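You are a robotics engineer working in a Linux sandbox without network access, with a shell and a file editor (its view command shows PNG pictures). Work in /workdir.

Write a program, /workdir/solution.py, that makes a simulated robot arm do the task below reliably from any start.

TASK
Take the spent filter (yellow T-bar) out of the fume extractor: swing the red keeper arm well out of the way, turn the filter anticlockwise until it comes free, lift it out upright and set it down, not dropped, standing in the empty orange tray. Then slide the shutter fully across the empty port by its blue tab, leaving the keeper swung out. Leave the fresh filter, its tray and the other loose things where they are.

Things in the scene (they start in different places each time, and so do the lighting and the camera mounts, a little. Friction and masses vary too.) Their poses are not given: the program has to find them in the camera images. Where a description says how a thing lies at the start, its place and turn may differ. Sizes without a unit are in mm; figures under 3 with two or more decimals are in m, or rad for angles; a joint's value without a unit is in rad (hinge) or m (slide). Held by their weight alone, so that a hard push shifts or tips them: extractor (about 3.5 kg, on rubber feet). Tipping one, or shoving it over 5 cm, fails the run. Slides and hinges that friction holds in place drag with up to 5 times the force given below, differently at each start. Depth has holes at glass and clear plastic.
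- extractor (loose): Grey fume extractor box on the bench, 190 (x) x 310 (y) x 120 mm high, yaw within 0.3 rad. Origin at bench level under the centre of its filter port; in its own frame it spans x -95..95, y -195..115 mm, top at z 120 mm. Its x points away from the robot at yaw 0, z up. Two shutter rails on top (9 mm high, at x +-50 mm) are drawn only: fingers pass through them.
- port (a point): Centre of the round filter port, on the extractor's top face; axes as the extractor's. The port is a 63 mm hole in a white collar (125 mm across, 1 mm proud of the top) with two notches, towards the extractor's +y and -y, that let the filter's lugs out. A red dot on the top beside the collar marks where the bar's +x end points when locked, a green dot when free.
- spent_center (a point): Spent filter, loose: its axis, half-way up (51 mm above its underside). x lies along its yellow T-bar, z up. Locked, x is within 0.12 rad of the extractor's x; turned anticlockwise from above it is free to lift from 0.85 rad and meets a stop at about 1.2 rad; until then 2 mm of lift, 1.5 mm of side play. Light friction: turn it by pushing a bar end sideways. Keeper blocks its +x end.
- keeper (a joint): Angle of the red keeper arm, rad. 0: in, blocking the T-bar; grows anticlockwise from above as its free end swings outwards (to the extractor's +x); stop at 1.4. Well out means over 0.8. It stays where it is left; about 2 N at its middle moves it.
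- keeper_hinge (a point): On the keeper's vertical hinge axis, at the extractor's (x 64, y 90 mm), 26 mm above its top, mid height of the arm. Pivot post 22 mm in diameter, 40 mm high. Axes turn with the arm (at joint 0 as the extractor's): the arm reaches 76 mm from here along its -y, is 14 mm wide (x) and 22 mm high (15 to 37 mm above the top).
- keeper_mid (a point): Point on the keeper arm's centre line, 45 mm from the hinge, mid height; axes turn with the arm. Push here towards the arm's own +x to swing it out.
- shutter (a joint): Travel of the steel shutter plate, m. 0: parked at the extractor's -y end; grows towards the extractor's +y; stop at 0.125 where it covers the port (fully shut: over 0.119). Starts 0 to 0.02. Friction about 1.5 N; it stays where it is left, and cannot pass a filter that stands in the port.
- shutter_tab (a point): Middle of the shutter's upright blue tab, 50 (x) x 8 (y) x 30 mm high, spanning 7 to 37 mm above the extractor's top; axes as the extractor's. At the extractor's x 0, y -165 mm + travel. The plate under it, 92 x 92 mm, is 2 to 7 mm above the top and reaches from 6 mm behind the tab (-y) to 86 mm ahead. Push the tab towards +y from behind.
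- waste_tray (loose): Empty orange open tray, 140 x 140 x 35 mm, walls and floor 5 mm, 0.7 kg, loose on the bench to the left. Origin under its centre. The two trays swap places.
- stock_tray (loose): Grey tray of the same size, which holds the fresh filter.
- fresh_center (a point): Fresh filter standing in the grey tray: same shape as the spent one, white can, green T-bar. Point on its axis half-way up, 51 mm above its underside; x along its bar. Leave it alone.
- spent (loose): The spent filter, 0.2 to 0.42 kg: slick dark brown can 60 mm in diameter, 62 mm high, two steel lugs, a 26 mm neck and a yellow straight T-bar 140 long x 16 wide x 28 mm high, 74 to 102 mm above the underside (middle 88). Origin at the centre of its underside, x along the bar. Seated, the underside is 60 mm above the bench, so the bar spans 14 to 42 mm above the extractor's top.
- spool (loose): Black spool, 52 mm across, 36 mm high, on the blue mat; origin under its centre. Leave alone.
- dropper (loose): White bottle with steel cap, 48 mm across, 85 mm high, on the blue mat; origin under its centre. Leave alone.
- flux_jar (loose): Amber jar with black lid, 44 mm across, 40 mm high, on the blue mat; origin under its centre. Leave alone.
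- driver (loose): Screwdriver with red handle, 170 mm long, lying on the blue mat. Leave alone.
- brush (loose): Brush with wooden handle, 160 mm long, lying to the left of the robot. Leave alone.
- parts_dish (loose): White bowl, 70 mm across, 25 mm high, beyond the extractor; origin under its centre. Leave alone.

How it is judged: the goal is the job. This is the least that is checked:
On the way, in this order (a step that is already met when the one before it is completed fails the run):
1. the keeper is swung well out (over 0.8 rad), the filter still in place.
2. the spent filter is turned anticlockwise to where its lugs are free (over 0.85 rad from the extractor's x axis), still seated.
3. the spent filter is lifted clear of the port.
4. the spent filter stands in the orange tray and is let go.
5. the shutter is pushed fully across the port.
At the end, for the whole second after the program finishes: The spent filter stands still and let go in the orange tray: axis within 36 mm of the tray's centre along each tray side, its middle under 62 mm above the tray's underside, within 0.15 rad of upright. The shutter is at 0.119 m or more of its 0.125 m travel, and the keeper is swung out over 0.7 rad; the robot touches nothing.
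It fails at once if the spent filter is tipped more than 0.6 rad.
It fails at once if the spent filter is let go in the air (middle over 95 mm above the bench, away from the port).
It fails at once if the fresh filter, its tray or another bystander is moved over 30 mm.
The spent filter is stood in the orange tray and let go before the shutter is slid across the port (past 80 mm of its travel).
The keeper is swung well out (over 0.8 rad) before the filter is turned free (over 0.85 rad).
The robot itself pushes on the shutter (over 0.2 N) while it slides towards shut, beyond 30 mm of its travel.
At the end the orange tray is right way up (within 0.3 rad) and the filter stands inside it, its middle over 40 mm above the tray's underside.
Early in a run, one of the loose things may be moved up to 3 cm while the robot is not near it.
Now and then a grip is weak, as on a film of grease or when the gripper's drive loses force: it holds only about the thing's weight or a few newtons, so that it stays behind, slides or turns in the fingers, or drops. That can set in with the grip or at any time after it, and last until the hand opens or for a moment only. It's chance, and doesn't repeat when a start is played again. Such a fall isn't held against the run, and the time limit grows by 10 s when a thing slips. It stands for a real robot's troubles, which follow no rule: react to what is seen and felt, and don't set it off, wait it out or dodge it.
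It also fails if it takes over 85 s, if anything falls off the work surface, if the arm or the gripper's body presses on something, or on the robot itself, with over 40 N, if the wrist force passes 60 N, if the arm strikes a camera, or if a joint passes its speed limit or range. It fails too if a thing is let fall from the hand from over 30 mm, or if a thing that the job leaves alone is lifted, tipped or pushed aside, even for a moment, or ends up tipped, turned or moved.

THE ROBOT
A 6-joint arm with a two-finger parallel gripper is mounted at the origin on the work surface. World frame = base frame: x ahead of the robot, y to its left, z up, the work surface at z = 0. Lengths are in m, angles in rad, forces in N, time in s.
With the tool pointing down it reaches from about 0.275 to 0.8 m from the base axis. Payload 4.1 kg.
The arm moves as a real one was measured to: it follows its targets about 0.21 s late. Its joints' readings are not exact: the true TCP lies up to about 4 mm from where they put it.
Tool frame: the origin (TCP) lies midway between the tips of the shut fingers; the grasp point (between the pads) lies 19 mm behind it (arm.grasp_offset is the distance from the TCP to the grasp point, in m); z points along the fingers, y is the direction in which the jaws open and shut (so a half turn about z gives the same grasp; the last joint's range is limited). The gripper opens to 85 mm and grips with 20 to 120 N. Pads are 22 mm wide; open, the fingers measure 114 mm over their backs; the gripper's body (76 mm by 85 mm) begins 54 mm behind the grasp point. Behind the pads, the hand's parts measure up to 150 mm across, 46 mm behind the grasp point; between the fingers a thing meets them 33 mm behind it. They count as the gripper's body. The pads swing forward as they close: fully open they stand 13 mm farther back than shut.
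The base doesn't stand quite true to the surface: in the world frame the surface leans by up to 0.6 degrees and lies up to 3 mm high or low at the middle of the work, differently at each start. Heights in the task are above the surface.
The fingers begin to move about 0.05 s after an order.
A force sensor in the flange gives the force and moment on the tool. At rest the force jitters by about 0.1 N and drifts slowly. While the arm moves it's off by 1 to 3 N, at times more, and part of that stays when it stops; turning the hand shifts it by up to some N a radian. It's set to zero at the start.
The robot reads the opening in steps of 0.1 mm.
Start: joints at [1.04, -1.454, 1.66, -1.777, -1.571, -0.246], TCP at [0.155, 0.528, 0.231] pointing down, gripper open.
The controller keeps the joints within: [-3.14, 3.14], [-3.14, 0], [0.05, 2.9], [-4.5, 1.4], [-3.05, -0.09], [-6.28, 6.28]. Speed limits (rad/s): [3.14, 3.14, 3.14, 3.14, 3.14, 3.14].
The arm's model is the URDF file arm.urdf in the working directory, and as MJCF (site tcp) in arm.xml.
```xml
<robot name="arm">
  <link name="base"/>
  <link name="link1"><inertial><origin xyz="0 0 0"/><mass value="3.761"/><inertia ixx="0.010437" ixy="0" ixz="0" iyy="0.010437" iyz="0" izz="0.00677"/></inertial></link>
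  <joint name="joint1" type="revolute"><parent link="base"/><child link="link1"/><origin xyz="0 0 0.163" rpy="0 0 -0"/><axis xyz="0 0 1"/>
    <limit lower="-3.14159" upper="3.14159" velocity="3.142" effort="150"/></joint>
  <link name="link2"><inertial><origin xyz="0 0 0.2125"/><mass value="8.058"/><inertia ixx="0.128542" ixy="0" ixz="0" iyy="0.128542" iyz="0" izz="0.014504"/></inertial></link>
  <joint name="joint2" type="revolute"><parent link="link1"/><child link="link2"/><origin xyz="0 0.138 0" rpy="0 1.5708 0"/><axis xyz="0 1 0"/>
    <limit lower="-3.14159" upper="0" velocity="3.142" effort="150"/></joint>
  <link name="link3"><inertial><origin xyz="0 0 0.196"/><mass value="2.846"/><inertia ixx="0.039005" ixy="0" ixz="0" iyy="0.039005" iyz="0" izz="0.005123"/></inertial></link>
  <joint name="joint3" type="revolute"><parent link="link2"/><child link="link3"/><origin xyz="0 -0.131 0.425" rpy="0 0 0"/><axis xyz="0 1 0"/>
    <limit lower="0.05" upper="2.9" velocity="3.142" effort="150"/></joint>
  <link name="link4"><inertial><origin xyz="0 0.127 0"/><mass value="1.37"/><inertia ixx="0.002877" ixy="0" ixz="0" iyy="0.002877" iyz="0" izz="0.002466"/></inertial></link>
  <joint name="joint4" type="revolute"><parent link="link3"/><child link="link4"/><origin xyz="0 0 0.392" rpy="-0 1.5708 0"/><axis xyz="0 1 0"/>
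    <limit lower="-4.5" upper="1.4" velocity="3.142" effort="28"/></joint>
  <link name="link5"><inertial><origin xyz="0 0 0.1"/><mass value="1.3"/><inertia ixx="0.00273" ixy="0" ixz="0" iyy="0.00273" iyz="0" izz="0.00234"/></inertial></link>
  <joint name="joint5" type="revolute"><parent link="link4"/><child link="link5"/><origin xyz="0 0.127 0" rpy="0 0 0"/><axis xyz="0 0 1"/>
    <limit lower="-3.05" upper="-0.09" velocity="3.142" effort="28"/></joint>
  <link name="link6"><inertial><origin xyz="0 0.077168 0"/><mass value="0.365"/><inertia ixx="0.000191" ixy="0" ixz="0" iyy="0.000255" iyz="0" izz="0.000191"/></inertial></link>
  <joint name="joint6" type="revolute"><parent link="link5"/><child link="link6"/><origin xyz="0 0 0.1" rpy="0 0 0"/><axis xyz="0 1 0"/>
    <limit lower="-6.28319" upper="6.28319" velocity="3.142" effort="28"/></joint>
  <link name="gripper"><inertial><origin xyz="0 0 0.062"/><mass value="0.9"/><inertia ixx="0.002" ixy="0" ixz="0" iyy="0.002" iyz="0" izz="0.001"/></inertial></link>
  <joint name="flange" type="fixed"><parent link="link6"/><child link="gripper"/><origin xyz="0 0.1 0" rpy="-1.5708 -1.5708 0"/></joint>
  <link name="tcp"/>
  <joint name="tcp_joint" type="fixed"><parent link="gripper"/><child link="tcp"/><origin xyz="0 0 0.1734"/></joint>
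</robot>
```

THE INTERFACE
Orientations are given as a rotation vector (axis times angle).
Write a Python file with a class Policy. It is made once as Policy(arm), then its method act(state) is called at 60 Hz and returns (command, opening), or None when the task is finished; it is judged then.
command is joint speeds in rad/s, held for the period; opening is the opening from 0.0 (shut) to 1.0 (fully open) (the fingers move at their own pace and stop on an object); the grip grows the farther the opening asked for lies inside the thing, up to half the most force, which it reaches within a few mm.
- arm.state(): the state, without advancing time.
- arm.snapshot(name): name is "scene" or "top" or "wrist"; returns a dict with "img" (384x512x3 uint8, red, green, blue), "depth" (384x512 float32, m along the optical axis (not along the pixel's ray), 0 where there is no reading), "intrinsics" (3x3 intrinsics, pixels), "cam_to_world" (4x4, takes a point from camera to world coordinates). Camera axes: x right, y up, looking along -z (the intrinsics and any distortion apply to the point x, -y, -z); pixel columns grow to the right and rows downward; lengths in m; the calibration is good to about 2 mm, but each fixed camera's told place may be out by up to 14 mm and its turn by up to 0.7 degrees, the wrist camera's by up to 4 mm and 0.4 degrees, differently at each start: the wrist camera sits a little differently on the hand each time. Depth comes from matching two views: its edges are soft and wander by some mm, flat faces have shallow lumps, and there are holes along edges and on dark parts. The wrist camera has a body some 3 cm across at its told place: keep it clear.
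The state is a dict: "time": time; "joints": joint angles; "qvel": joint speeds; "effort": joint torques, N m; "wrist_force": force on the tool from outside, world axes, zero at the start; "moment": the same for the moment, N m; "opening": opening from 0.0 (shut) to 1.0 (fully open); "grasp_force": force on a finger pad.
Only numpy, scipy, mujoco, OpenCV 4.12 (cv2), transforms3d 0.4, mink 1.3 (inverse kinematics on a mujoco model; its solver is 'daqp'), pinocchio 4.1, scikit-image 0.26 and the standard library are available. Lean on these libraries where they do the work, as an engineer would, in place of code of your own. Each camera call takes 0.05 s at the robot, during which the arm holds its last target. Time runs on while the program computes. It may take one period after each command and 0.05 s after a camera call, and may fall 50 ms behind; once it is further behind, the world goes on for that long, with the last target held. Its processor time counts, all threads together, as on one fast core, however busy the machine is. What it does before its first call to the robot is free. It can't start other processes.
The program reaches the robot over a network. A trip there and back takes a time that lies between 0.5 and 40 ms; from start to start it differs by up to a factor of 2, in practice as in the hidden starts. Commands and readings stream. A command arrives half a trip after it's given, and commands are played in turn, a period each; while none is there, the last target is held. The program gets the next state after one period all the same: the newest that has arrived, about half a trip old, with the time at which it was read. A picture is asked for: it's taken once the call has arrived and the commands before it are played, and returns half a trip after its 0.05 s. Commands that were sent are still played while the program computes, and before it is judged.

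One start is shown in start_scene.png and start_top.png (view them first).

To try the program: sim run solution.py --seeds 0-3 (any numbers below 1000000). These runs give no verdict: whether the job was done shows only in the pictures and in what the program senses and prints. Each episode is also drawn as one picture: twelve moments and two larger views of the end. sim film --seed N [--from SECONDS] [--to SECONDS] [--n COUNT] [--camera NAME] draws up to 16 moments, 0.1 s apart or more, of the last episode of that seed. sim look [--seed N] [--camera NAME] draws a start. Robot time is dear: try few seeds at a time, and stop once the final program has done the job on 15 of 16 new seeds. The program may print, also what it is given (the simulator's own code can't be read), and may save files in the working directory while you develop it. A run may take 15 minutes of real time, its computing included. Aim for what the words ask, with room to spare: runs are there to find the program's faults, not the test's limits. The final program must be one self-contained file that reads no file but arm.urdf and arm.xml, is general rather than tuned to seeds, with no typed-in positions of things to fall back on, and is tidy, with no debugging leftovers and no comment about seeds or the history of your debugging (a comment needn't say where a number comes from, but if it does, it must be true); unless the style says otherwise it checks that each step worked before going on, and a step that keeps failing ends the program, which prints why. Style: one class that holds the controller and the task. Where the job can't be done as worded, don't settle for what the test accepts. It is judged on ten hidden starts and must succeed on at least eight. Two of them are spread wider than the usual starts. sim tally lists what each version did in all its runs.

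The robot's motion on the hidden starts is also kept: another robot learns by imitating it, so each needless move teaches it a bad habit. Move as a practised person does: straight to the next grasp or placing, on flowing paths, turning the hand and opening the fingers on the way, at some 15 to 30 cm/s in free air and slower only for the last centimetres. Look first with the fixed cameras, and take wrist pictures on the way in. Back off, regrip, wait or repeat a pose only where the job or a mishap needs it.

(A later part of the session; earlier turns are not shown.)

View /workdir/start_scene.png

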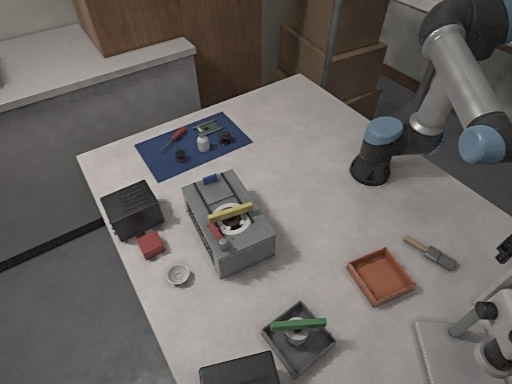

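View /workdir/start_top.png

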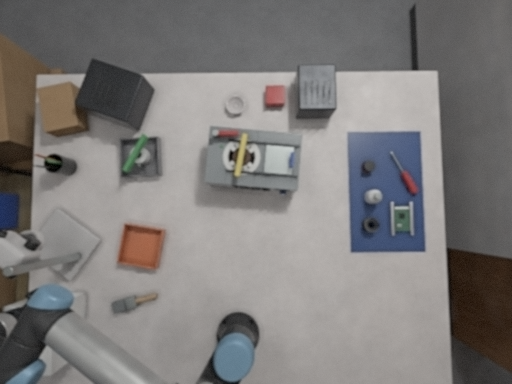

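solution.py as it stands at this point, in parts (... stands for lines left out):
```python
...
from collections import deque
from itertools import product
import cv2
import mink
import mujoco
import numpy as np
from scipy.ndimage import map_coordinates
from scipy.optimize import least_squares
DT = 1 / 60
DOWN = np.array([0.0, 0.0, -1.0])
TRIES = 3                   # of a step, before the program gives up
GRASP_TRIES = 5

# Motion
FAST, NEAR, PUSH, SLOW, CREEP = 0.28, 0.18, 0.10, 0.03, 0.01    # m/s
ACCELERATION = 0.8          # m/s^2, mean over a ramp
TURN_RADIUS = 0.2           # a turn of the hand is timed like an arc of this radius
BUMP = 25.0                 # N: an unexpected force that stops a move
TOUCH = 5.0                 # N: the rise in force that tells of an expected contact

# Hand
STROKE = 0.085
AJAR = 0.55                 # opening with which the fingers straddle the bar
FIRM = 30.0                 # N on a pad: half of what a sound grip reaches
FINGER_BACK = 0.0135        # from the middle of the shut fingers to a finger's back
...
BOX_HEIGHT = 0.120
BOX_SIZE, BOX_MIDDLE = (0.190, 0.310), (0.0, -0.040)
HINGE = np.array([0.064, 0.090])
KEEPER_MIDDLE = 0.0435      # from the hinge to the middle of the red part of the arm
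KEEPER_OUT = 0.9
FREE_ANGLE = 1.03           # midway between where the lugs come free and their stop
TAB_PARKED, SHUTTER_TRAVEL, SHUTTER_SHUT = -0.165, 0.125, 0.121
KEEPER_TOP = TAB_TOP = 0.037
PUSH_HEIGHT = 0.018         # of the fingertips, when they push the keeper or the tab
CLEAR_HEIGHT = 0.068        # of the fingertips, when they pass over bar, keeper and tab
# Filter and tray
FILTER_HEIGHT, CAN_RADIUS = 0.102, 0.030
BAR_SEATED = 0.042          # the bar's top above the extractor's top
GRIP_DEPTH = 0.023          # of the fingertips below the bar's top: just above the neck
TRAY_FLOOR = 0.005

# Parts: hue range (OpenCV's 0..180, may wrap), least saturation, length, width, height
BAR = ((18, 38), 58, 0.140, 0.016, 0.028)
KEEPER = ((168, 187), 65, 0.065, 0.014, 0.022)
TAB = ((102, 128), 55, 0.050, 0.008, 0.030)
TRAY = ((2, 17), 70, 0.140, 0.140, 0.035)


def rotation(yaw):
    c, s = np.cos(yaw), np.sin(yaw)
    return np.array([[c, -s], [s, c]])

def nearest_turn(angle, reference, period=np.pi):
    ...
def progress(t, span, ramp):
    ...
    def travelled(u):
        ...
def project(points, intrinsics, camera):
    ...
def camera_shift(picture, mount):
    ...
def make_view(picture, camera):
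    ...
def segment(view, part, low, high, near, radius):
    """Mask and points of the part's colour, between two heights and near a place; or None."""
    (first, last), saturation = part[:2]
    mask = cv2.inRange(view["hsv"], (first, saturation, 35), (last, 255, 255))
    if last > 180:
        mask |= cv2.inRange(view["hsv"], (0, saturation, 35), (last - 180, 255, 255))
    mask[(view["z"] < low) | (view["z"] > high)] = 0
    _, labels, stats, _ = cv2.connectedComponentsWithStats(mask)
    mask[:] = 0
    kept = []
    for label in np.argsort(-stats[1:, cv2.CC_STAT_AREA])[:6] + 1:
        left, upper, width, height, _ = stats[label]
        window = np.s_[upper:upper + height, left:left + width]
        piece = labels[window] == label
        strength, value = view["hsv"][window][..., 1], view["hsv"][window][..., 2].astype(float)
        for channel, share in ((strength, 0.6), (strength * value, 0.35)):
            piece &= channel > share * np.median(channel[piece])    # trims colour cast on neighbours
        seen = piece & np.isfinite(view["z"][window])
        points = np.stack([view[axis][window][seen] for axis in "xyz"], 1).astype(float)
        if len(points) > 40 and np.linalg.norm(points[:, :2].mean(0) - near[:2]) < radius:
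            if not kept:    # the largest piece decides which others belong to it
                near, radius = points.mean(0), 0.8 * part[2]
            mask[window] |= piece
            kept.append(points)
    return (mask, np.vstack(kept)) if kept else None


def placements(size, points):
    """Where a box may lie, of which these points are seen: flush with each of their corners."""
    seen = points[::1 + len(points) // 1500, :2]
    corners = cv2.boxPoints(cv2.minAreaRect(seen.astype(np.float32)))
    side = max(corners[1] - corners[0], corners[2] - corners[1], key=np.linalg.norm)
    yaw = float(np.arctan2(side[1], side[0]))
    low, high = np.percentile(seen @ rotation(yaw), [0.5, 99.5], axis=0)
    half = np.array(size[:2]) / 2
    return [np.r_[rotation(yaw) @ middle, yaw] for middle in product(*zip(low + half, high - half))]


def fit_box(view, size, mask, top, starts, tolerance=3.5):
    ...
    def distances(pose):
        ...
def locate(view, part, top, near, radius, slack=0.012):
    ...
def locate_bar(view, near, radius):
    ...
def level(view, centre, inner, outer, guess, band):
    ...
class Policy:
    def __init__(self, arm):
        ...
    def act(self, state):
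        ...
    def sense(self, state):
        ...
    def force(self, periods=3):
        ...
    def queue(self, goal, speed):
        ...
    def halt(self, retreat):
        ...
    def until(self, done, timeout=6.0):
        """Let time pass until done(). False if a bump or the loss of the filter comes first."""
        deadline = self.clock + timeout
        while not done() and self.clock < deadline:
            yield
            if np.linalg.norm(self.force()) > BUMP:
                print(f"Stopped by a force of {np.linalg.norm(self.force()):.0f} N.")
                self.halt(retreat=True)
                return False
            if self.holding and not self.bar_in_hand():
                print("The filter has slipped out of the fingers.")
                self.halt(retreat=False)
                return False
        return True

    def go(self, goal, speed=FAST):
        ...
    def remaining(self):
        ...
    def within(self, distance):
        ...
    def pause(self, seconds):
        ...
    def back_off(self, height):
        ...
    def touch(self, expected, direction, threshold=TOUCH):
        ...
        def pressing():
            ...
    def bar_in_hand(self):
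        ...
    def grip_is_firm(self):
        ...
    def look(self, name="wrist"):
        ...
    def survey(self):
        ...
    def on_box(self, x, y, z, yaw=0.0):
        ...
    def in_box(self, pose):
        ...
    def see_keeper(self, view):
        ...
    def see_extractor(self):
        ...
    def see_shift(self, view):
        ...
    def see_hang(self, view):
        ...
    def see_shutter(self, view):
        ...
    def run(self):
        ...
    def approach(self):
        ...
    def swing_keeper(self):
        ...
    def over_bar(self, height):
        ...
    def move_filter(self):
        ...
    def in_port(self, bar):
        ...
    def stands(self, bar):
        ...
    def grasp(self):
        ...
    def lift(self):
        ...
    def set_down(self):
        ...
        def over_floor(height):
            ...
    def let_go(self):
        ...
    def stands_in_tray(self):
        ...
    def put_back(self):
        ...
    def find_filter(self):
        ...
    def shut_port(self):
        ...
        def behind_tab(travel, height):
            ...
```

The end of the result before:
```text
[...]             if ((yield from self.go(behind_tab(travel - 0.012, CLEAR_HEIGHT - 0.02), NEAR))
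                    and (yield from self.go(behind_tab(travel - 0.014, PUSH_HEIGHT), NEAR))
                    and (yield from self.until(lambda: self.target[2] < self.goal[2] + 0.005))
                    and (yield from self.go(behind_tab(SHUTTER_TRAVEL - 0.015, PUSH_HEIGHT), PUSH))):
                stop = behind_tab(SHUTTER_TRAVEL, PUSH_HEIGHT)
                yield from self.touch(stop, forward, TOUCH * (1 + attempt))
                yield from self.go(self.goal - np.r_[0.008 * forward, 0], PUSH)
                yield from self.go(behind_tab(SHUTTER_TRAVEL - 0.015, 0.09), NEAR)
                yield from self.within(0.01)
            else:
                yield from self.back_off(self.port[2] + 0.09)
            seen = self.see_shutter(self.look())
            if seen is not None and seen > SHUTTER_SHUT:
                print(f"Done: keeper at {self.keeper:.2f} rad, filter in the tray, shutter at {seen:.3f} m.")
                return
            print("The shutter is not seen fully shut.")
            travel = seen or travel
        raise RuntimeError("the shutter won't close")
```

```bash
cd /workdir; python - <<'E'
s=open('solution.py').read()
def rep(a,b):
    global s
    assert s.count(a)==1,a
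    s=s.replace(a,b)
rep('''            if np.linalg.norm(self.force()) > BUMP:
                print(f"Stopped by a force of {np.linalg.norm(self.force()):.0f} N.")
''','''            force = self.force()
            if np.linalg.norm(force) > BUMP and force @ (self.target - self.pose)[:3] < 0:
                print(f"Stopped by a force of {np.linalg.norm(force):.0f} N.")
''')
rep("# N: an unexpected force that stops a move","# N: a force against the motion that stops a move")
rep("BAR = ((18, 38)","BAR = ((17, 40)")
rep("TRAY = ((2, 17)","TRAY = ((179, 197)")
open('solution.py','w').write(s)
E
OMP_NUM_THREADS=1 python - <<'E'
exec(open('t1.py').read().split('class A')[0])
E
cat solution.py hooks.py > dev.py
mk(){ (cat solution.py hooks.py; sed "s/COND/$2/; s/DUR/$3/" fault.py) > $1; }
mk fb.py "s.pose[2]<s.port[2]+.01" 0.25
mk fc.py "s.pose[2]<s.port[2]+.06 and s.in_box(s.pose)[1]>.2" 0.3
sim run fb.py --seeds 10 & sim run fc.py --seeds 12 & sim run dev.py --seeds 11; wait
```

```text
top 0.004 [ 0.5742 -0.1225  0.1657 -0.3636] [0.5525 0.2274 0.0387 0.1942] 0.109
scene -0.006 [ 0.5617 -0.1042  0.156  -0.3786] [ 0.536   0.2367  0.029  -1.3647] 0.053
top -0.006 [0.5677 0.0297 0.1563 0.2242] [ 0.3311  0.3902  0.0293 -1.1326] 0.072
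scene -0.013 [0.5799 0.0112 0.1487 0.2107] [0.3436 0.3682 0.0217 0.4418] 0.066
top 0.006 [ 0.5443 -0.0569  0.168  -0.0253] [0.3994 0.3653 0.041  0.96  ] 0.08
scene -0.001 [ 0.5466 -0.0441  0.1605 -0.0639] [0.4046 0.3793 0.0335 0.9346] 0.1
top 0.007 [ 0.5079 -0.0666  0.1689 -0.3013] [0.6036 0.393  0.0419 1.4234] 0.077
scene 0.017 [ 0.489  -0.0566  0.179  -0.2738] [0.5804 0.3915 0.052  1.4227] 0.095
top 0.003 [ 0.4866 -0.0681  0.1648 -0.2439] [ 0.6232  0.3292  0.0378 -1.5351] 0.08
scene 0.005 [ 0.4909 -0.072   0.167  -0.2291] [ 0.6223  0.3251  0.04   -1.4998] 0.061
top -0.01 [ 0.6139 -0.1293  0.1517 -0.3638] [0.5831 0.2331 0.0247 1.3839] 0.065
scene 0.008 [ 0.6191 -0.1338  0.1702 -0.3309] [0.5798 0.2307 0.0432 1.3938] 0.062
top 0.002 [ 0.5382  0.0669  0.1642 -0.1368] [0.4115 0.3907 0.0372 0.8112] 0.058
scene -0.003 [ 0.5231  0.0745  0.1594 -0.1588] [0.4006 0.4015 0.0324 0.8035] 0.076
top 0.002 [ 0.5695 -0.0738  0.1638 -0.1245] [0.5135 0.2444 0.0368 1.1462] 0.069
scene 0.007 [ 0.5899 -0.0655  0.169  -0.0776] [0.5277 0.2511 0.042  1.1308] 0.065
seed 12: ran (15.93 s)
  peaks (forces smoothed over 0.04 s; joint_speed as a share of its limit): {'wrist_N': 8.91, 'joint_speed': 0.44}
  printed:
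    data/run_1799218656118521348.pkl
    FAULT at 10.6833
    hang 102.0
    The filter has slipped out of the fingers.
    Giving up: the filter has toppled, or is nowhere to be seen
    port [ 0.5653  0.0185  0.1192 -0.2066] tray [0.5438 0.4212 0.032  0.5197] bar [ 0.5653  0.0185  0.1603 -0.2819] mount [ 0.3 -1.  -3.5]
seed 12 drawn, picture: /workdir/pics/film_26_12.png
1 run
seed 10: ran (19.69 s)
  peaks (forces smoothed over 0.04 s; joint_speed as a share of its limit): {'wrist_N': 53.33, 'joint_speed': 0.44}
  printed:
    data/run_1799218654046439081.pkl
    hang 79.7
    FAULT at 10.975
    Done: keeper at 1.10 rad, filter in the tray, shutter at 0.126 m.
    port [ 0.4707 -0.1053  0.1178 -0.2148] tray [ 0.4494  0.2563  0.0332 -0.7173] bar [0.4404 0.2467 0.1056 0.8155] mount [2.5 1.3 1.7]
seed 10 drawn, picture: /workdir/pics/film_28_10.png
1 run
seed 11: ran (21.46 s)
  peaks (forces smoothed over 0.04 s; joint_speed as a share of its limit): {'wrist_N': 16.63, 'joint_speed': 0.44}
  printed:
    data/run_1799218654127540176.pkl
    hang 79.9
    Done: keeper at 1.07 rad, filter in the tray, shutter at 0.126 m.
    port [ 0.4642 -0.0667  0.1142 -0.294 ] tray [0.5128 0.4729 0.0262 1.4557] bar [0.5159 0.4751 0.0982 0.7351] mount [-1.   2.2  0.4]
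seed 11 drawn, picture: /workdir/pics/film_27_11.png
1 run
```

```bash
cd /workdir; python show.py data/run_1799218654046439081.pkl 2 10.8 12.6 | grep -v '^0.00'; python show.py data/run_1799218656118521348.pkl 0
```

View /workdir/pics/s.png

View /workdir/pics/film_27_11.png

```text
10.82 [ -98.0  348.8   -8.5] [ -97.9  350.0   29.5]  1.03 [  -0.7   -0.6   -2.5]  0.02 op 14.8 g 60.3 move_filter/set_down/within/until
10.86 [ -98.0  348.8  -10.0] [ -97.8  349.7   23.6]  1.03 [  -0.7    0.9   -3.8]  0.02 op 14.8 g 60.3 move_filter/set_down/touch/until
10.97 [ -98.0  348.8  -10.6] [ -97.9  349.1    5.5]  1.03 [   0.3    2.5   -4.2]  0.03 op 14.8 g 60.3 move_filter/set_down/touch/until
11.01 [ -98.0  348.8  -11.1] [ -98.0  349.0    1.9]  1.03 [   0.2    1.8   -4.4]  0.01 op 14.8 g 60.3 move_filter/set_down/touch/until
11.04 [ -98.0  348.8  -11.8] [ -98.0  348.9   -1.0]  1.03 [  -0.7    0.6   -4.2]  0.01 op 14.8 g 60.3 move_filter/set_down/touch/until
11.07 [ -98.0  348.8  -12.8] [ -98.1  348.8   -3.3]  1.03 [  -0.4    0.8   -0.6]  0.01 op 17.2 g  0.0 move_filter/set_down/touch/until
11.11 [ -98.0  348.8  -13.8] [ -98.0  348.9   -5.0]  1.03 [  -0.1    1.0    0.7]  0.01 op 20.0 g  0.0 move_filter/set_down/touch/until
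11.14 [ -98.0  348.8  -14.8] [ -97.9  348.9   -6.5]  1.03 [   0.9    1.3    0.5]  0.02 op 20.4 g  0.0 move_filter/set_down/touch/until
11.18 [ -98.0  348.8  -15.8] [ -98.0  348.9   -7.8]  1.03 [   0.2    1.6    0.2]  0.03 op 20.4 g  0.0 move_filter/set_down/touch/until
11.21 [ -98.0  348.8  -16.8] [ -97.9  348.9   -9.0]  1.03 [   0.1    1.5   -0.3]  0.02 op 20.4 g  0.0 move_filter/set_down/touch/until
11.24 [ -98.0  348.8  -17.8] [ -97.9  348.9  -10.1]  1.03 [   0.6    0.5   -0.0]  0.01 op 20.4 g  0.0 move_filter/set_down/touch/until
11.28 [ -98.0  348.8  -18.8] [ -98.0  348.9  -11.2]  1.03 [   0.0    0.4    0.6]  0.01 op 20.4 g  0.0 move_filter/set_down/touch/until
11.31 [ -98.0  348.8  -19.8] [ -97.9  348.8  -12.3]  1.03 [  -0.6    1.0    1.2]  0.03 op 19.9 g  0.6 move_filter/set_down/touch/until
11.34 [ -98.0  348.8  -20.8] [ -98.0  348.9  -13.3]  1.03 [  -0.3    1.1    2.6]  0.01 op 15.8 g  2.2 move_filter/set_down/touch/until
11.38 [ -97.9  348.8  -18.4] [ -97.3  349.1  -13.5]  1.03 [  -5.2   -0.3   31.6] -0.01 op 13.2 g 59.8 move_filter/set_down/touch/pause
11.41 [ -97.7  348.9  -13.8] [ -96.9  349.5  -13.7]  1.03 [  -7.3   -1.0   43.3] -0.01 op 13.2 g 60.0 move_filter/set_down/touch/pause
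11.44 [ -97.7  348.9  -13.6] [ -96.4  349.8  -13.8]  1.03 [  -9.1   -1.7   54.4] -0.01 op 13.2 g 61.5 move_filter/set_down/touch/pause
11.47 [ -97.7  348.9  -13.6] [ -96.1  350.0  -13.9]  1.03 [  -9.2   -1.3   57.5] -0.00 op 13.2 g 61.9 move_filter/set_down/touch/pause
11.51 [ -97.7  348.9  -13.6] [ -96.0  350.1  -13.7]  1.03 [  -7.8   -1.3   49.0] -0.00 op 13.2 g 60.9 move_filter/set_down/touch/pause
11.54 [ -97.7  348.9  -13.6] [ -96.2  350.0  -13.6]  1.03 [  -6.9   -0.8   39.2] -0.01 op 13.2 g 59.7 move_filter/set_down/touch/pause
11.57 [ -97.7  348.9  -13.6] [ -96.5  349.8  -13.4]  1.03 [  -5.5   -0.6   31.6]  0.00 op 13.2 g 58.7 move_filter/set_down/touch/pause
11.61 [ -97.7  348.9  -13.6] [ -96.7  349.6  -13.3]  1.03 [  -4.3   -0.6   25.7] -0.01 op 13.2 g 58.5 move_filter/set_down/touch/pause
11.64 [ -97.7  348.9  -13.6] [ -96.9  349.5  -13.3]  1.03 [  -4.0   -0.3   21.0] -0.01 op 13.2 g 58.5 move_filter/set_down/touch/pause
11.68 [ -97.7  348.9  -13.6] [ -97.0  349.4  -13.2]  1.03 [  -3.3   -0.5   17.6]  0.01 op 13.2 g 58.5 move_filter/set_down/touch/pause
11.71 [ -97.7  348.9  -13.6] [ -97.1  349.3  -13.2]  1.03 [  -2.9   -0.3   14.7]  0.02 op 13.2 g 58.5 move_filter/set_down/touch/pause
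11.74 [ -97.7  348.9  -13.6] [ -97.2  349.2  -13.2]  1.03 [  -2.2    0.1   12.6]  0.01 op 13.2 g 58.5 move_filter/set_down/touch/pause
11.78 [ -97.6  349.0  -13.5] [ -97.3  349.2  -13.2]  1.03 [  -1.6    0.3   11.7]  0.00 op 13.1 g 58.5 move_filter/let_go/until
11.81 [ -97.3  349.2  -13.2] [ -97.4  349.2  -13.1]  1.03 [  -2.1   -0.1   10.3]  0.01 op 13.1 g 58.5 move_filter/let_go/until
11.84 [ -97.3  349.2  -13.2] [ -97.4  349.1  -13.1]  1.03 [  -0.4    1.0    2.9]  0.01 op 13.8 g 44.3 move_filter/let_go/until
11.88 [ -97.3  349.2  -13.2] [ -97.6  349.0  -13.4]  1.03 [  -0.2    0.6    0.2]  0.01 op 17.9 g  0.0 move_filter/let_go/until
11.91 [ -97.3  349.2  -13.2] [ -97.6  349.0  -13.5]  1.03 [   0.0    1.1    0.1]  0.02 op 22.6 g  0.0 move_filter/let_go/until
11.94 [ -97.3  349.2  -13.2] [ -97.6  349.0  -13.5]  1.03 [   0.5    1.1   -0.2]  0.01 op 27.7 g  0.0 move_filter/let_go/go/until
11.97 [ -97.3  349.2  -12.9] [ -97.6  349.0  -13.5]  1.03 [   0.2    0.6   -0.2]  0.02 op 32.6 g  0.0 move_filter/let_go/go/until
12.01 [ -97.3  349.2  -12.1] [ -97.5  349.1  -13.4]  1.03 [   0.5    1.5    0.2]  0.02 op 37.6 g  0.0 move_filter/let_go/go/until
12.04 [ -97.3  349.2  -10.3] [ -97.4  349.1  -13.4]  1.03 [   0.3    1.3   -0.1]  0.03 op 42.5 g  0.0 move_filter/let_go/go/until
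12.07 [ -97.3  349.2   -7.2] [ -97.4  349.1  -13.3]  1.03 [   0.2    1.7   -0.2]  0.02 op 46.2 g  0.0 move_filter/let_go/go/until
12.11 [ -97.3  349.2   -2.8] [ -97.4  349.1  -13.2]  1.03 [   0.2    1.2   -0.1]  0.02 op 46.7 g  0.0 move_filter/let_go/go/until
12.14 [ -97.3  349.2    3.0] [ -97.4  349.1  -12.9]  1.03 [   0.6    1.0   -0.5]  0.02 op 46.7 g  0.0 move_filter/let_go/go/until
12.18 [ -97.3  349.2   10.0] [ -97.4  349.1  -12.3]  1.03 [   0.2    1.3   -0.2]  0.01 op 46.7 g  0.0 move_filter/let_go/go/until
12.21 [ -97.3  349.2   18.1] [ -97.4  349.1  -11.1]  1.03 [   0.6    0.2   -0.8]  0.02 op 46.7 g  0.0 move_filter/let_go/go/until
12.24 [ -97.3  349.2   26.8] [ -97.5  349.1   -9.3]  1.03 [   0.3    0.4   -1.0]  0.03 op 46.7 g  0.0 move_filter/let_go/go/until
12.28 [ -97.3  349.2   35.8] [ -97.4  349.1   -6.6]  1.03 [   0.8   -0.1   -1.6]  0.02 op 46.7 g  0.0 move_filter/let_go/go/until
12.31 [ -97.3  349.2   44.6] [ -97.4  349.1   -3.1]  1.03 [  -0.2   -0.0   -1.7]  0.02 op 46.7 g  0.0 move_filter/let_go/until
12.34 [ -97.3  349.2   52.8] [ -97.4  349.2    1.5]  1.03 [   1.5    1.3   -1.6]  0.03 op 46.7 g  0.0 move_filter/let_go/until
12.38 [ -97.3  349.2   60.2] [ -97.3  349.2    6.9]  1.03 [  -0.4    1.9   -0.5]  0.01 op 46.7 g  0.0 move_filter/let_go/until
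12.41 [ -97.3  349.2   66.3] [ -97.1  349.3   13.2]  1.03 [  -0.3    1.0   -0.2]  0.02 op 46.7 g  0.0 move_filter/let_go/until
12.44 [ -97.3  349.2   71.0] [ -97.0  349.4   20.0]  1.03 [  -0.3    0.4   -0.3]  0.02 op 46.7 g  0.0 move_filter/let_go/until
12.47 [ -97.3  349.2   74.4] [ -96.8  349.4   27.2]  1.03 [  -1.2    1.5   -0.7]  0.00 op 46.7 g  0.0 shut_port/go/until
12.59 [ -97.2  349.0   76.5] [ -96.5  349.6   51.1]  1.03 [   0.1    0.9    1.0]  0.03 op 46.7 g  0.0 shut_port/go/until
cpu [(0.0, 0.213), (3.1, 0.077), (5.4, 0.071), (10.0, 0.041), (10.9, 0.065), (12.5, 0.052), (14.7, 0.073), (18.3, 0.029)]
3.13 (0.14, 0.016, 0.028) [   0.3    0.2   42.0] 0.029
3.13 (0.065, 0.014, 0.022) [  66.8   48.0   37.0] 1.607
5.39 (0.14, 0.016, 0.028) [   0.0    0.0   41.4] 0.033
5.39 (0.065, 0.014, 0.022) [ 103.9   71.4   37.0] -0.469
10.03 (0.14, 0.14, 0.035) [ -98.0  348.8  -85.0] -0.502
12.47 (0.14, 0.016, 0.028) [-104.7  337.5  -12.2] 1.030
14.68 (0.19, 0.31, 0.001) [   0.5  -38.9    0.0] 0.012
cpu [(0.0, 0.225), (3.0, 0.065), (5.2, 0.093), (10.0, 0.049), (10.9, 0.027), (12.4, 0.105), (13.1, 0.113), (13.9, 0.127)]
0.00 (0.14, 0.016, 0.028) [   5.8   10.4   42.0] -0.099
0.00 (0.14, 0.14, 0.035) [ -86.0  397.3  -85.0] -0.850
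2.97 (0.14, 0.016, 0.028) [   0.4    1.0   42.0] -0.091
2.97 (0.065, 0.014, 0.022) [  68.7   48.3   37.0] 1.659
5.23 (0.14, 0.016, 0.028) [   0.0    0.0   41.1] -0.075
5.23 (0.065, 0.014, 0.022) [ 103.3   72.2   37.0] -0.460
10.03 (0.14, 0.14, 0.035) [-103.6  389.7  -85.0] 0.726
12.39 (0.14, 0.016, 0.028) [-268.9  415.9  -73.8] 1.218
13.12 (0.14, 0.016, 0.028) [-270.3  415.9  -74.1] 1.181
13.12 (0.14, 0.016, 0.028) None
13.87 (0.14, 0.016, 0.028) [-269.6  416.7  -74.1] 1.188
```

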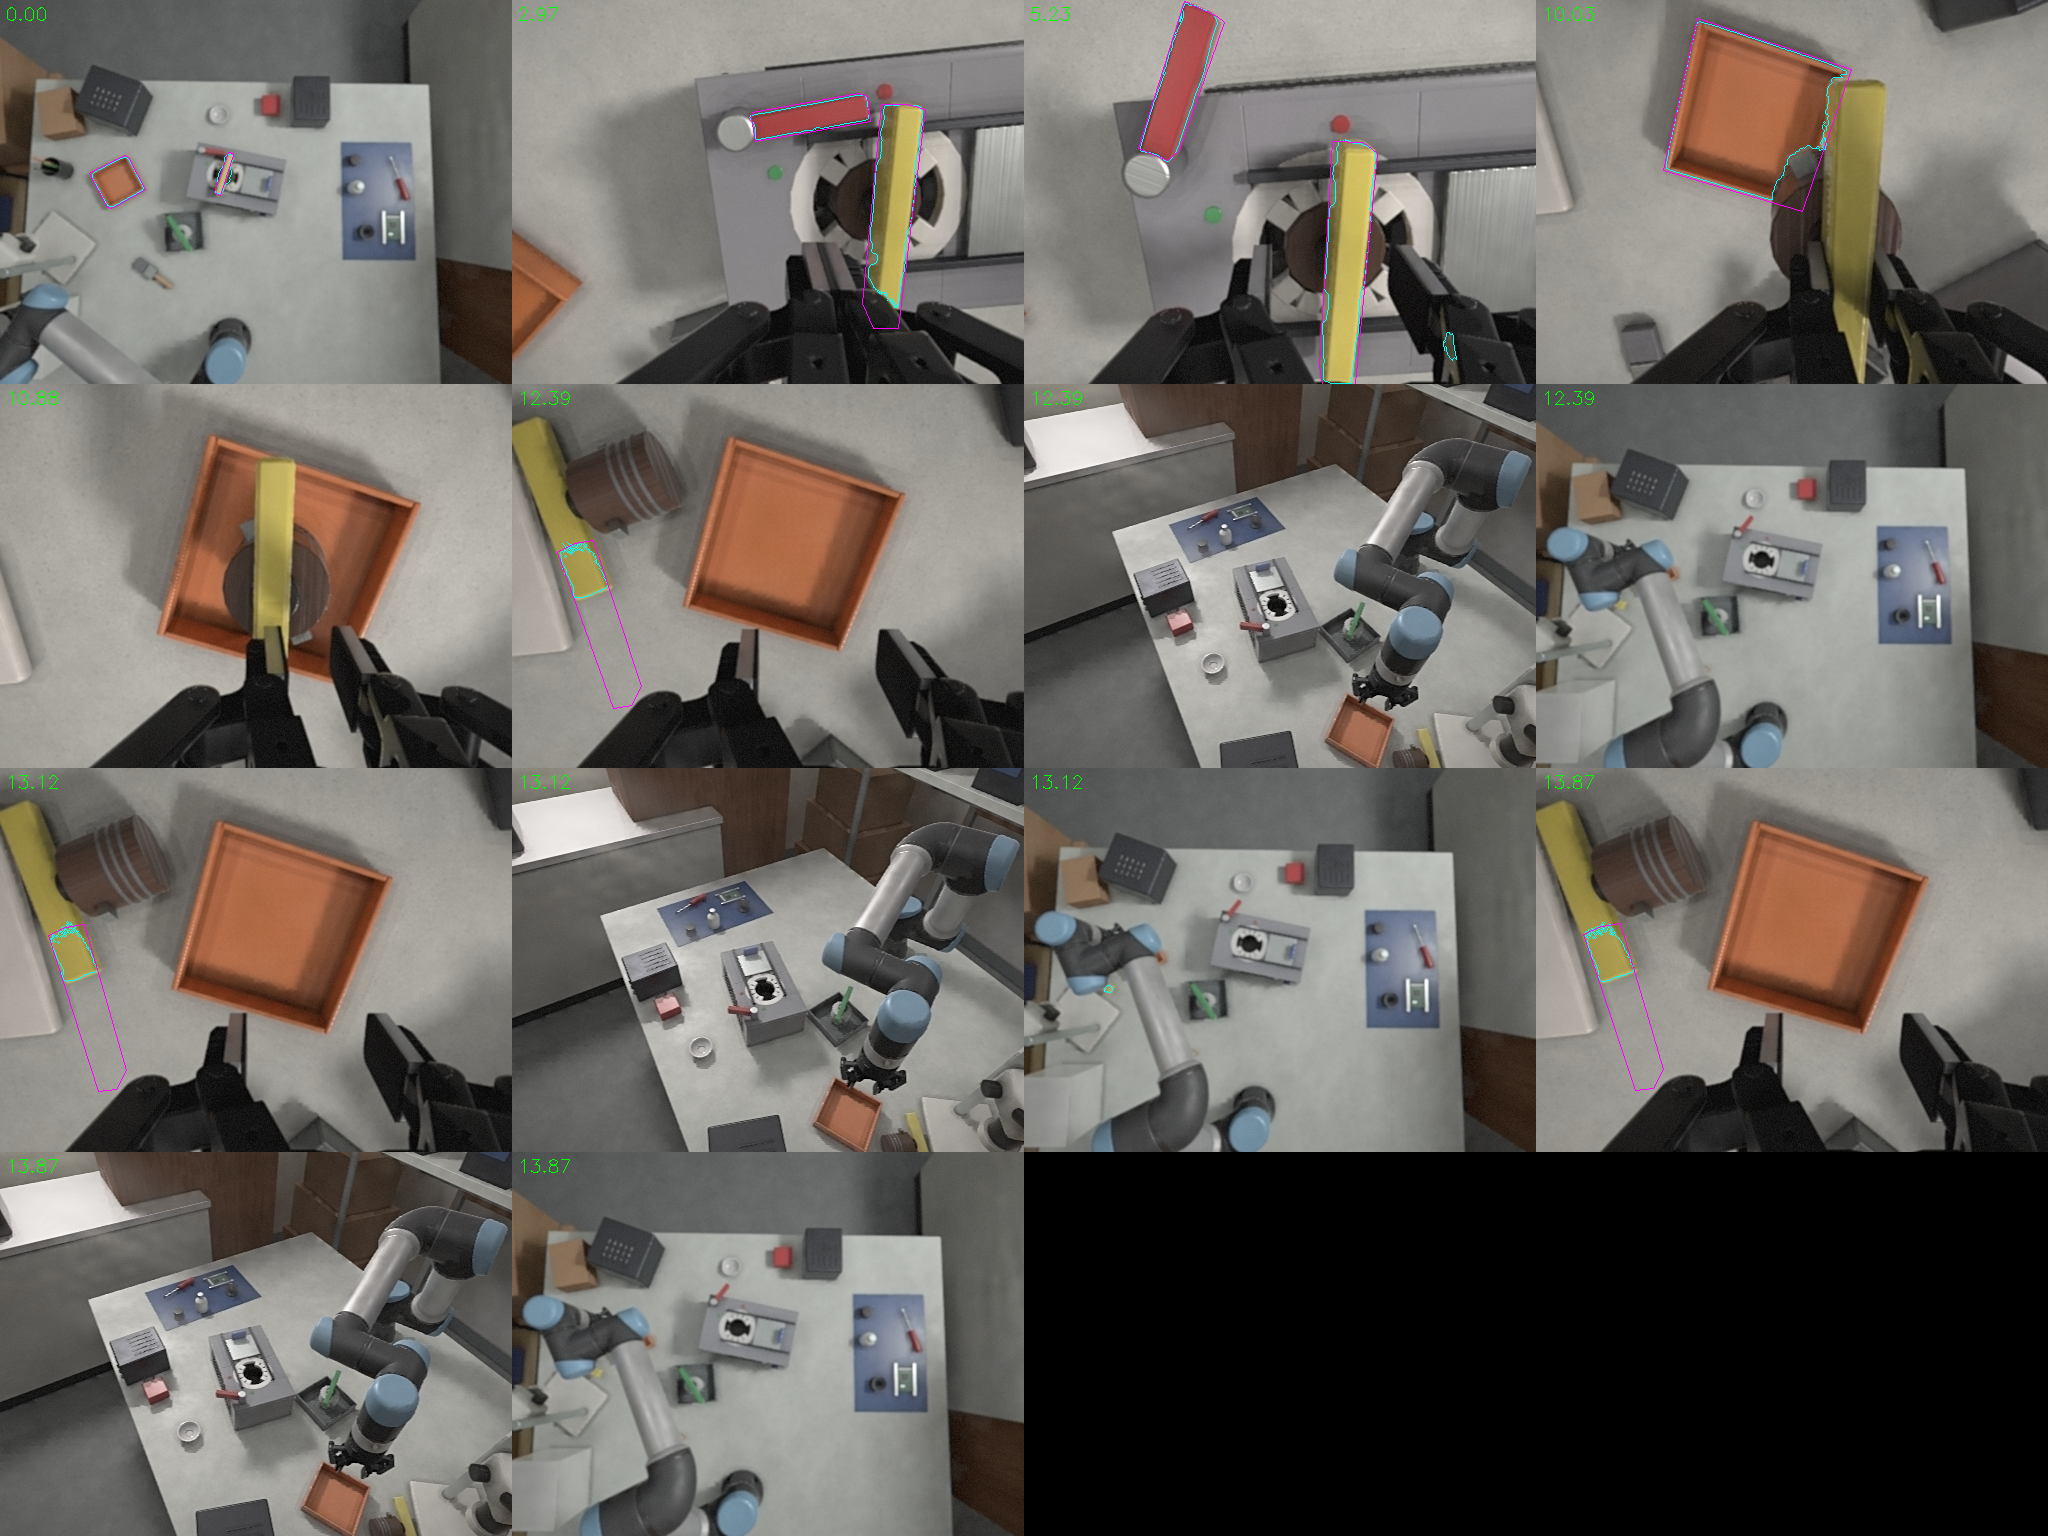

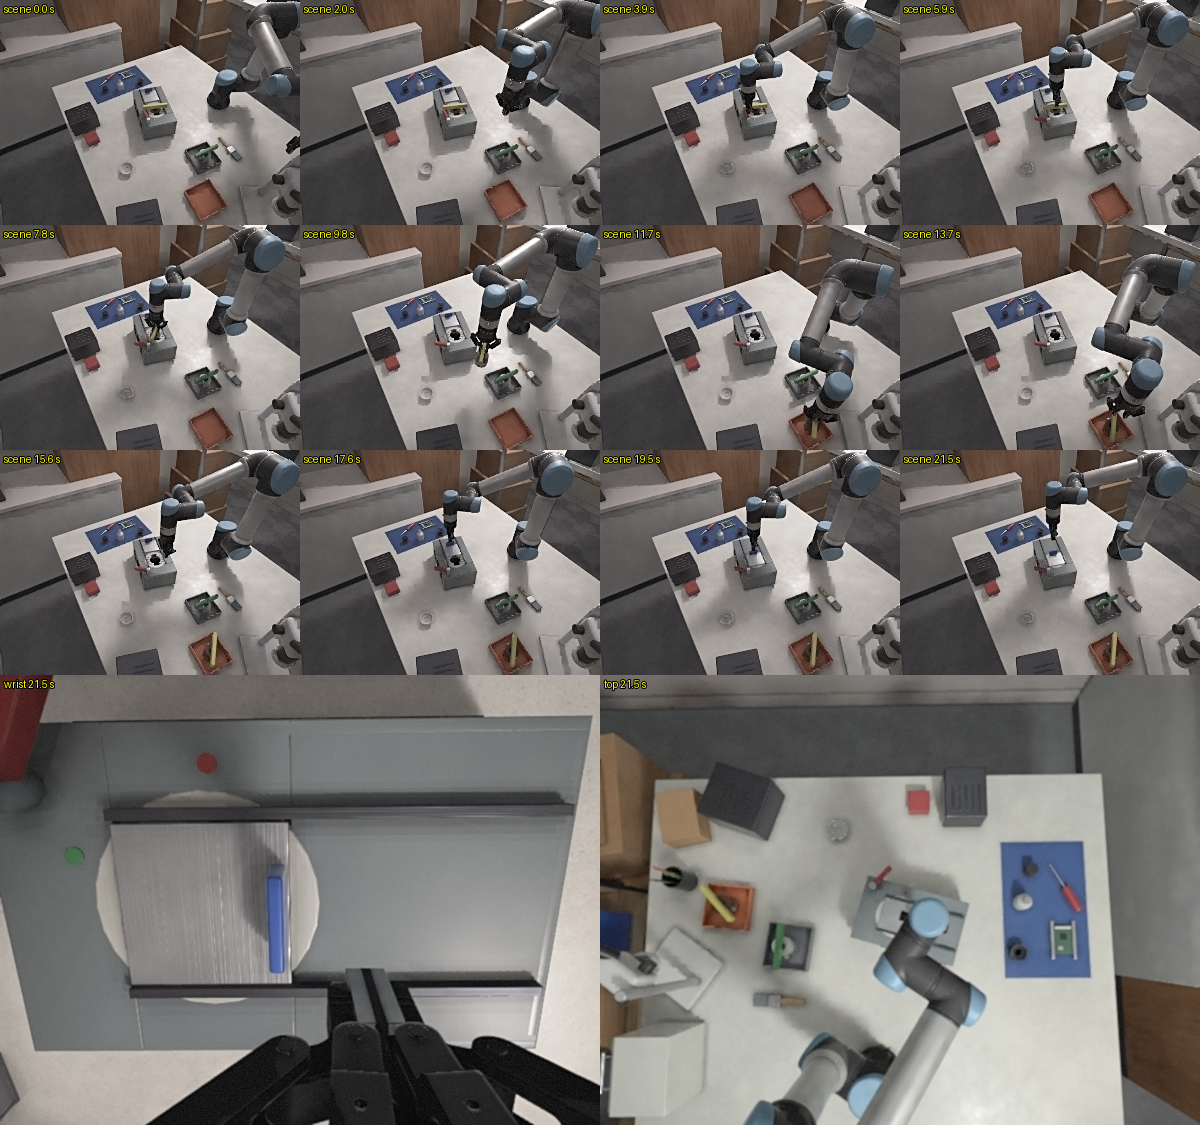

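```bash
cd /workdir; sim film --seed 12 --from 10.7 --to 11.8 --n 12 --camera wrist;  python show.py data/run_1799218656118521348.pkl 2 10.6 11.6 | head -32; cp $(ls -t pics/part* | head -1) pics/p.png
```

View /workdir/pics/p.png

```text
picture: /workdir/pics/part_4_12.png
10.60 [-103.6  389.7   28.1] [ -95.6  392.0   70.7]  1.03 [  -1.2    0.7   -3.3] -0.01 op 14.7 g 59.7 move_filter/set_down/go/until
10.63 [-103.6  389.7   22.1] [ -97.2  391.7   64.7]  1.03 [  -1.2   -0.0   -3.8] -0.01 op 14.7 g 59.7 move_filter/set_down/go/until
10.67 [-103.6  389.7   16.1] [ -98.6  391.3   58.9]  1.03 [  -1.3    0.6   -2.6] -0.01 op 14.7 g 59.7 move_filter/set_down/go/until
10.70 [-103.6  389.7   10.1] [ -99.7  391.1   53.1]  1.03 [  -0.9    0.6   -2.7] -0.00 op 14.7 g 59.7 move_filter/set_down/go/until
10.73 [-103.6  389.7    4.1] [-100.6  390.8   47.3]  1.03 [  -1.3   -0.5   -2.9] -0.00 op 14.7 g 59.7 move_filter/set_down/within/until
10.77 [-103.6  389.7   -1.6] [-101.3  390.6   41.5]  1.03 [  -0.2   -0.2   -3.5]  0.00 op 15.4 g 34.1 move_filter/set_down/within/until
10.80 [-103.6  389.7   -6.3] [-101.7  390.5   35.7]  1.03 [   0.3    0.2    0.6] -0.01 op 19.2 g  0.0 move_filter/set_down/within/until
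10.83 [-103.6  389.7   -9.9] [-102.1  390.4   30.0]  1.03 [   1.0    1.7    0.6] -0.00 op 20.3 g  0.0 move_filter/set_down/within/until
10.87 [-103.6  389.7  -12.0] [-102.3  390.3   24.2]  1.03 [  -0.8    1.7    0.3] -0.00 op 20.4 g  0.0 move_filter/set_down/within/until
10.97 [-103.6  389.7  -13.0] [-103.0  390.0    6.4]  1.03 [   0.5    2.0    1.1]  0.01 op 20.4 g  0.0 move_filter/set_down/touch/until
11.01 [-103.6  389.7  -13.2] [-103.2  389.9    2.1]  1.03 [   0.6    1.0   -0.1] -0.00 op 20.4 g  0.0 move_filter/set_down/touch/until
11.04 [-103.6  389.7  -13.2] [-103.3  389.9   -1.4]  1.03 [  -0.2    0.9   -0.1] -0.01 op 20.4 g  0.0 move_filter/set_down/touch/until
11.07 [-103.6  389.7  -13.2] [-103.4  389.8   -4.1]  1.03 [   0.1    1.8   -0.3] -0.01 op 19.9 g  0.0 move_filter/set_down/touch/until
11.11 [-103.6  389.7  -13.2] [-103.5  389.8   -6.3]  1.03 [  -0.1    0.6   -0.8] -0.01 op 15.8 g  0.0 move_filter/set_down/touch/until
11.14 [-103.6  389.7  -13.2] [-103.5  389.8   -8.0]  1.03 [   0.0    0.6   -0.0]  0.01 op 10.9 g  0.0 move_filter/set_down/touch/until
11.18 [-103.6  389.7  -13.2] [-103.5  389.8   -9.3]  1.03 [  -0.4    0.5   -0.6]  0.01 op  6.0 g  0.0 move_filter/find_filter/back_off/pause
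11.21 [-103.6  389.7  -13.2] [-103.5  389.8  -10.3]  1.03 [   0.0    0.2   -0.5]  0.00 op  1.2 g  0.0 move_filter/find_filter/back_off/pause
11.24 [-103.6  389.7  -13.2] [-103.6  389.7  -11.1]  1.03 [  -0.5    0.4    0.6] -0.00 op  0.8 g  0.0 move_filter/find_filter/back_off/pause
11.28 [-103.6  389.7  -13.2] [-103.6  389.7  -11.6]  1.03 [  -1.1    0.7   -0.1] -0.00 op  4.9 g  0.0 move_filter/find_filter/back_off/pause
11.31 [-103.6  389.7  -13.2] [-103.6  389.7  -12.0]  1.03 [  -0.9    0.8    0.1]  0.00 op  9.8 g  0.0 move_filter/find_filter/back_off/pause
11.34 [-103.6  389.7  -13.2] [-103.6  389.7  -12.3]  1.03 [  -0.6    0.7    0.2]  0.01 op 14.7 g  0.0 move_filter/find_filter/back_off/pause
11.38 [-103.6  389.7  -13.2] [-103.6  389.7  -12.6]  1.03 [  -0.7    0.8    0.3]  0.00 op 19.7 g  0.0 move_filter/find_filter/back_off/pause
11.41 [-103.6  389.7  -13.2] [-103.6  389.7  -12.7]  1.03 [  -0.7    0.8    0.3]  0.01 op 24.6 g  0.0 move_filter/find_filter/back_off/pause
11.44 [-103.6  389.7  -13.2] [-103.6  389.7  -12.9]  1.03 [  -0.7    0.3    0.6]  0.00 op 29.7 g  0.0 move_filter/find_filter/back_off/pause
11.47 [-103.6  389.7  -13.1] [-103.6  389.7  -13.0]  1.03 [  -0.9    0.5    0.7]  0.00 op 34.6 g  0.0 move_filter/find_filter/back_off
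11.51 [-103.6  389.7  -12.4] [-103.6  389.7  -13.0]  1.03 [  -0.6    0.4    0.5]  0.00 op 39.6 g  0.0 move_filter/find_filter/back_off
11.54 [-103.6  389.7  -10.6] [-103.6  389.7  -13.1]  1.03 [  -0.3    0.6    0.3] -0.01 op 44.5 g  0.0 move_filter/find_filter/back_off
11.57 [-103.6  389.7   -7.4] [-103.6  389.7  -13.1]  1.03 [  -0.5    0.7    0.9] -0.00 op 46.6 g  0.0 move_filter/find_filter/back_off
cpu [(0.0, 0.225), (3.0, 0.065), (5.2, 0.093), (10.0, 0.049), (10.9, 0.027), (12.4, 0.105), (13.1, 0.113), (13.9, 0.127)]
0.00 (0.14, 0.016, 0.028) [   5.8   10.4   42.0] -0.099
0.00 (0.14, 0.14, 0.035) [ -86.0  397.3  -85.0] -0.850
2.97 (0.14, 0.016, 0.028) [   0.4    1.0   42.0] -0.091
```

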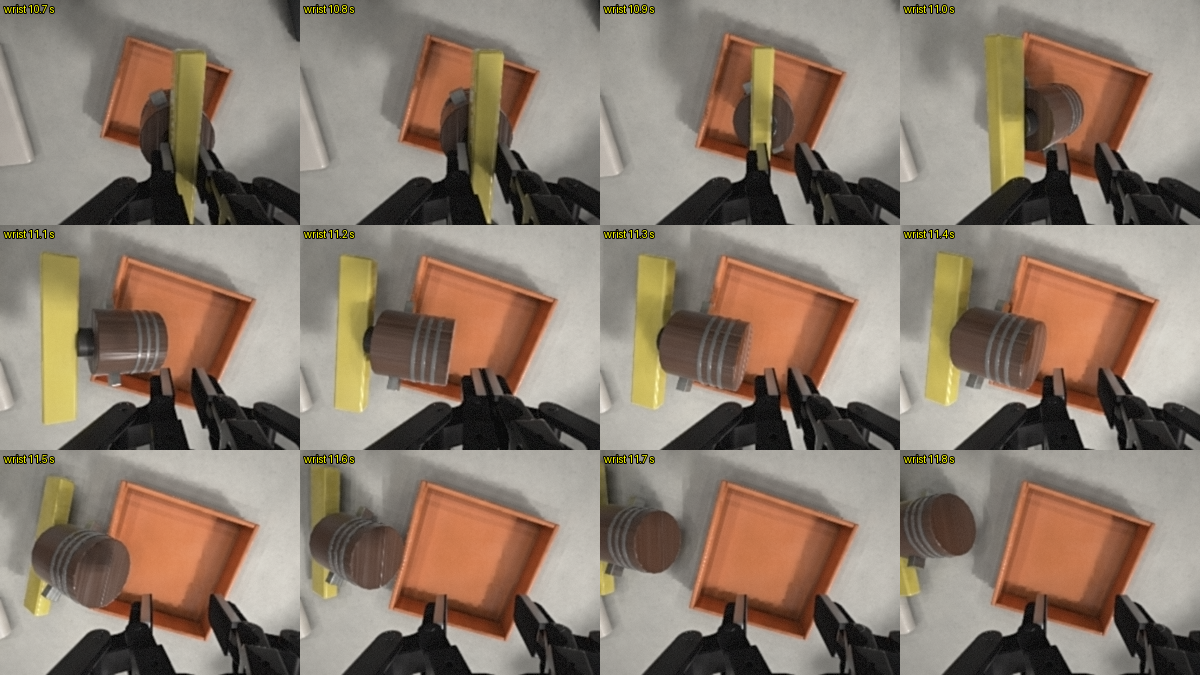

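```bash
cd /workdir; python - <<'E'
s=open('solution.py').read()
def rep(a,b):
    global s
    assert s.count(a)==1,a
    s=s.replace(a,b)
rep('''        if len(points) > 40 and np.linalg.norm(points[:, :2].mean(0) - near[:2]) < radius:
            if not kept:    # the largest piece decides which others belong to it
                near, radius = points.mean(0), 0.8 * part[2]
            mask[window] |= piece
            kept.append(points)
''','''        if len(points) < 40:
            continue
        middle = points.mean(0)
        if np.linalg.norm(middle[:2] - near[:2]) < radius and low < middle[2] < high:
            if not kept:    # the largest piece decides which others belong to it
                near, radius = middle, 0.8 * part[2]
                low, high = middle[2] - 0.02, middle[2] + 0.02
            mask[window] |= piece
            kept.append(points)
''')
rep('"""Where a box may lie, of which these points are seen: flush with each of their corners."""','"""First guesses (x, y, yaw) for a partly seen box: flush with each corner of the seen part."""')
open('solution.py','w').write(s)
E
sim run solution.py --seeds 100-107 | grep -v drawn
```

```text
seed 100: ran (21.04 s)
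  peaks (forces smoothed over 0.04 s; joint_speed as a share of its limit): {'wrist_N': 13.56, 'joint_speed': 0.44}
  printed:
    Done: keeper at 1.09 rad, filter in the tray, shutter at 0.127 m.
seed 101: ran (19.57 s)
  peaks (forces smoothed over 0.04 s; joint_speed as a share of its limit): {'wrist_N': 14.37, 'joint_speed': 0.44}
  printed:
    Done: keeper at 1.11 rad, filter in the tray, shutter at 0.127 m.
seed 102: ran (21.49 s)
  peaks (forces smoothed over 0.04 s; joint_speed as a share of its limit): {'wrist_N': 15.72, 'joint_speed': 0.44}
  printed:
    Done: keeper at 1.10 rad, filter in the tray, shutter at 0.126 m.
seed 103: ran (21.81 s)
  peaks (forces smoothed over 0.04 s; joint_speed as a share of its limit): {'wrist_N': 12.05, 'joint_speed': 0.44}
  printed:
    Done: keeper at 1.11 rad, filter in the tray, shutter at 0.126 m.
seed 104: ran (20.47 s)
  peaks (forces smoothed over 0.04 s; joint_speed as a share of its limit): {'wrist_N': 16.33, 'joint_speed': 0.44}
  printed:
    Done: keeper at 1.11 rad, filter in the tray, shutter at 0.126 m.
seed 105: ran (19.57 s)
  peaks (forces smoothed over 0.04 s; joint_speed as a share of its limit): {'wrist_N': 14.79, 'joint_speed': 0.44}
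  printed:
    Done: keeper at 1.13 rad, filter in the tray, shutter at 0.126 m.
seed 106: ran (20.97 s)
  peaks (forces smoothed over 0.04 s; joint_speed as a share of its limit): {'wrist_N': 16.61, 'joint_speed': 0.44}
  printed:
    Done: keeper at 1.13 rad, filter in the tray, shutter at 0.125 m.
seed 107: ran (20.34 s)
  peaks (forces smoothed over 0.04 s; joint_speed as a share of its limit): {'wrist_N': 18.16, 'joint_speed': 0.44}
  printed:
    Done: keeper at 1.14 rad, filter in the tray, shutter at 0.126 m.
8 run
```

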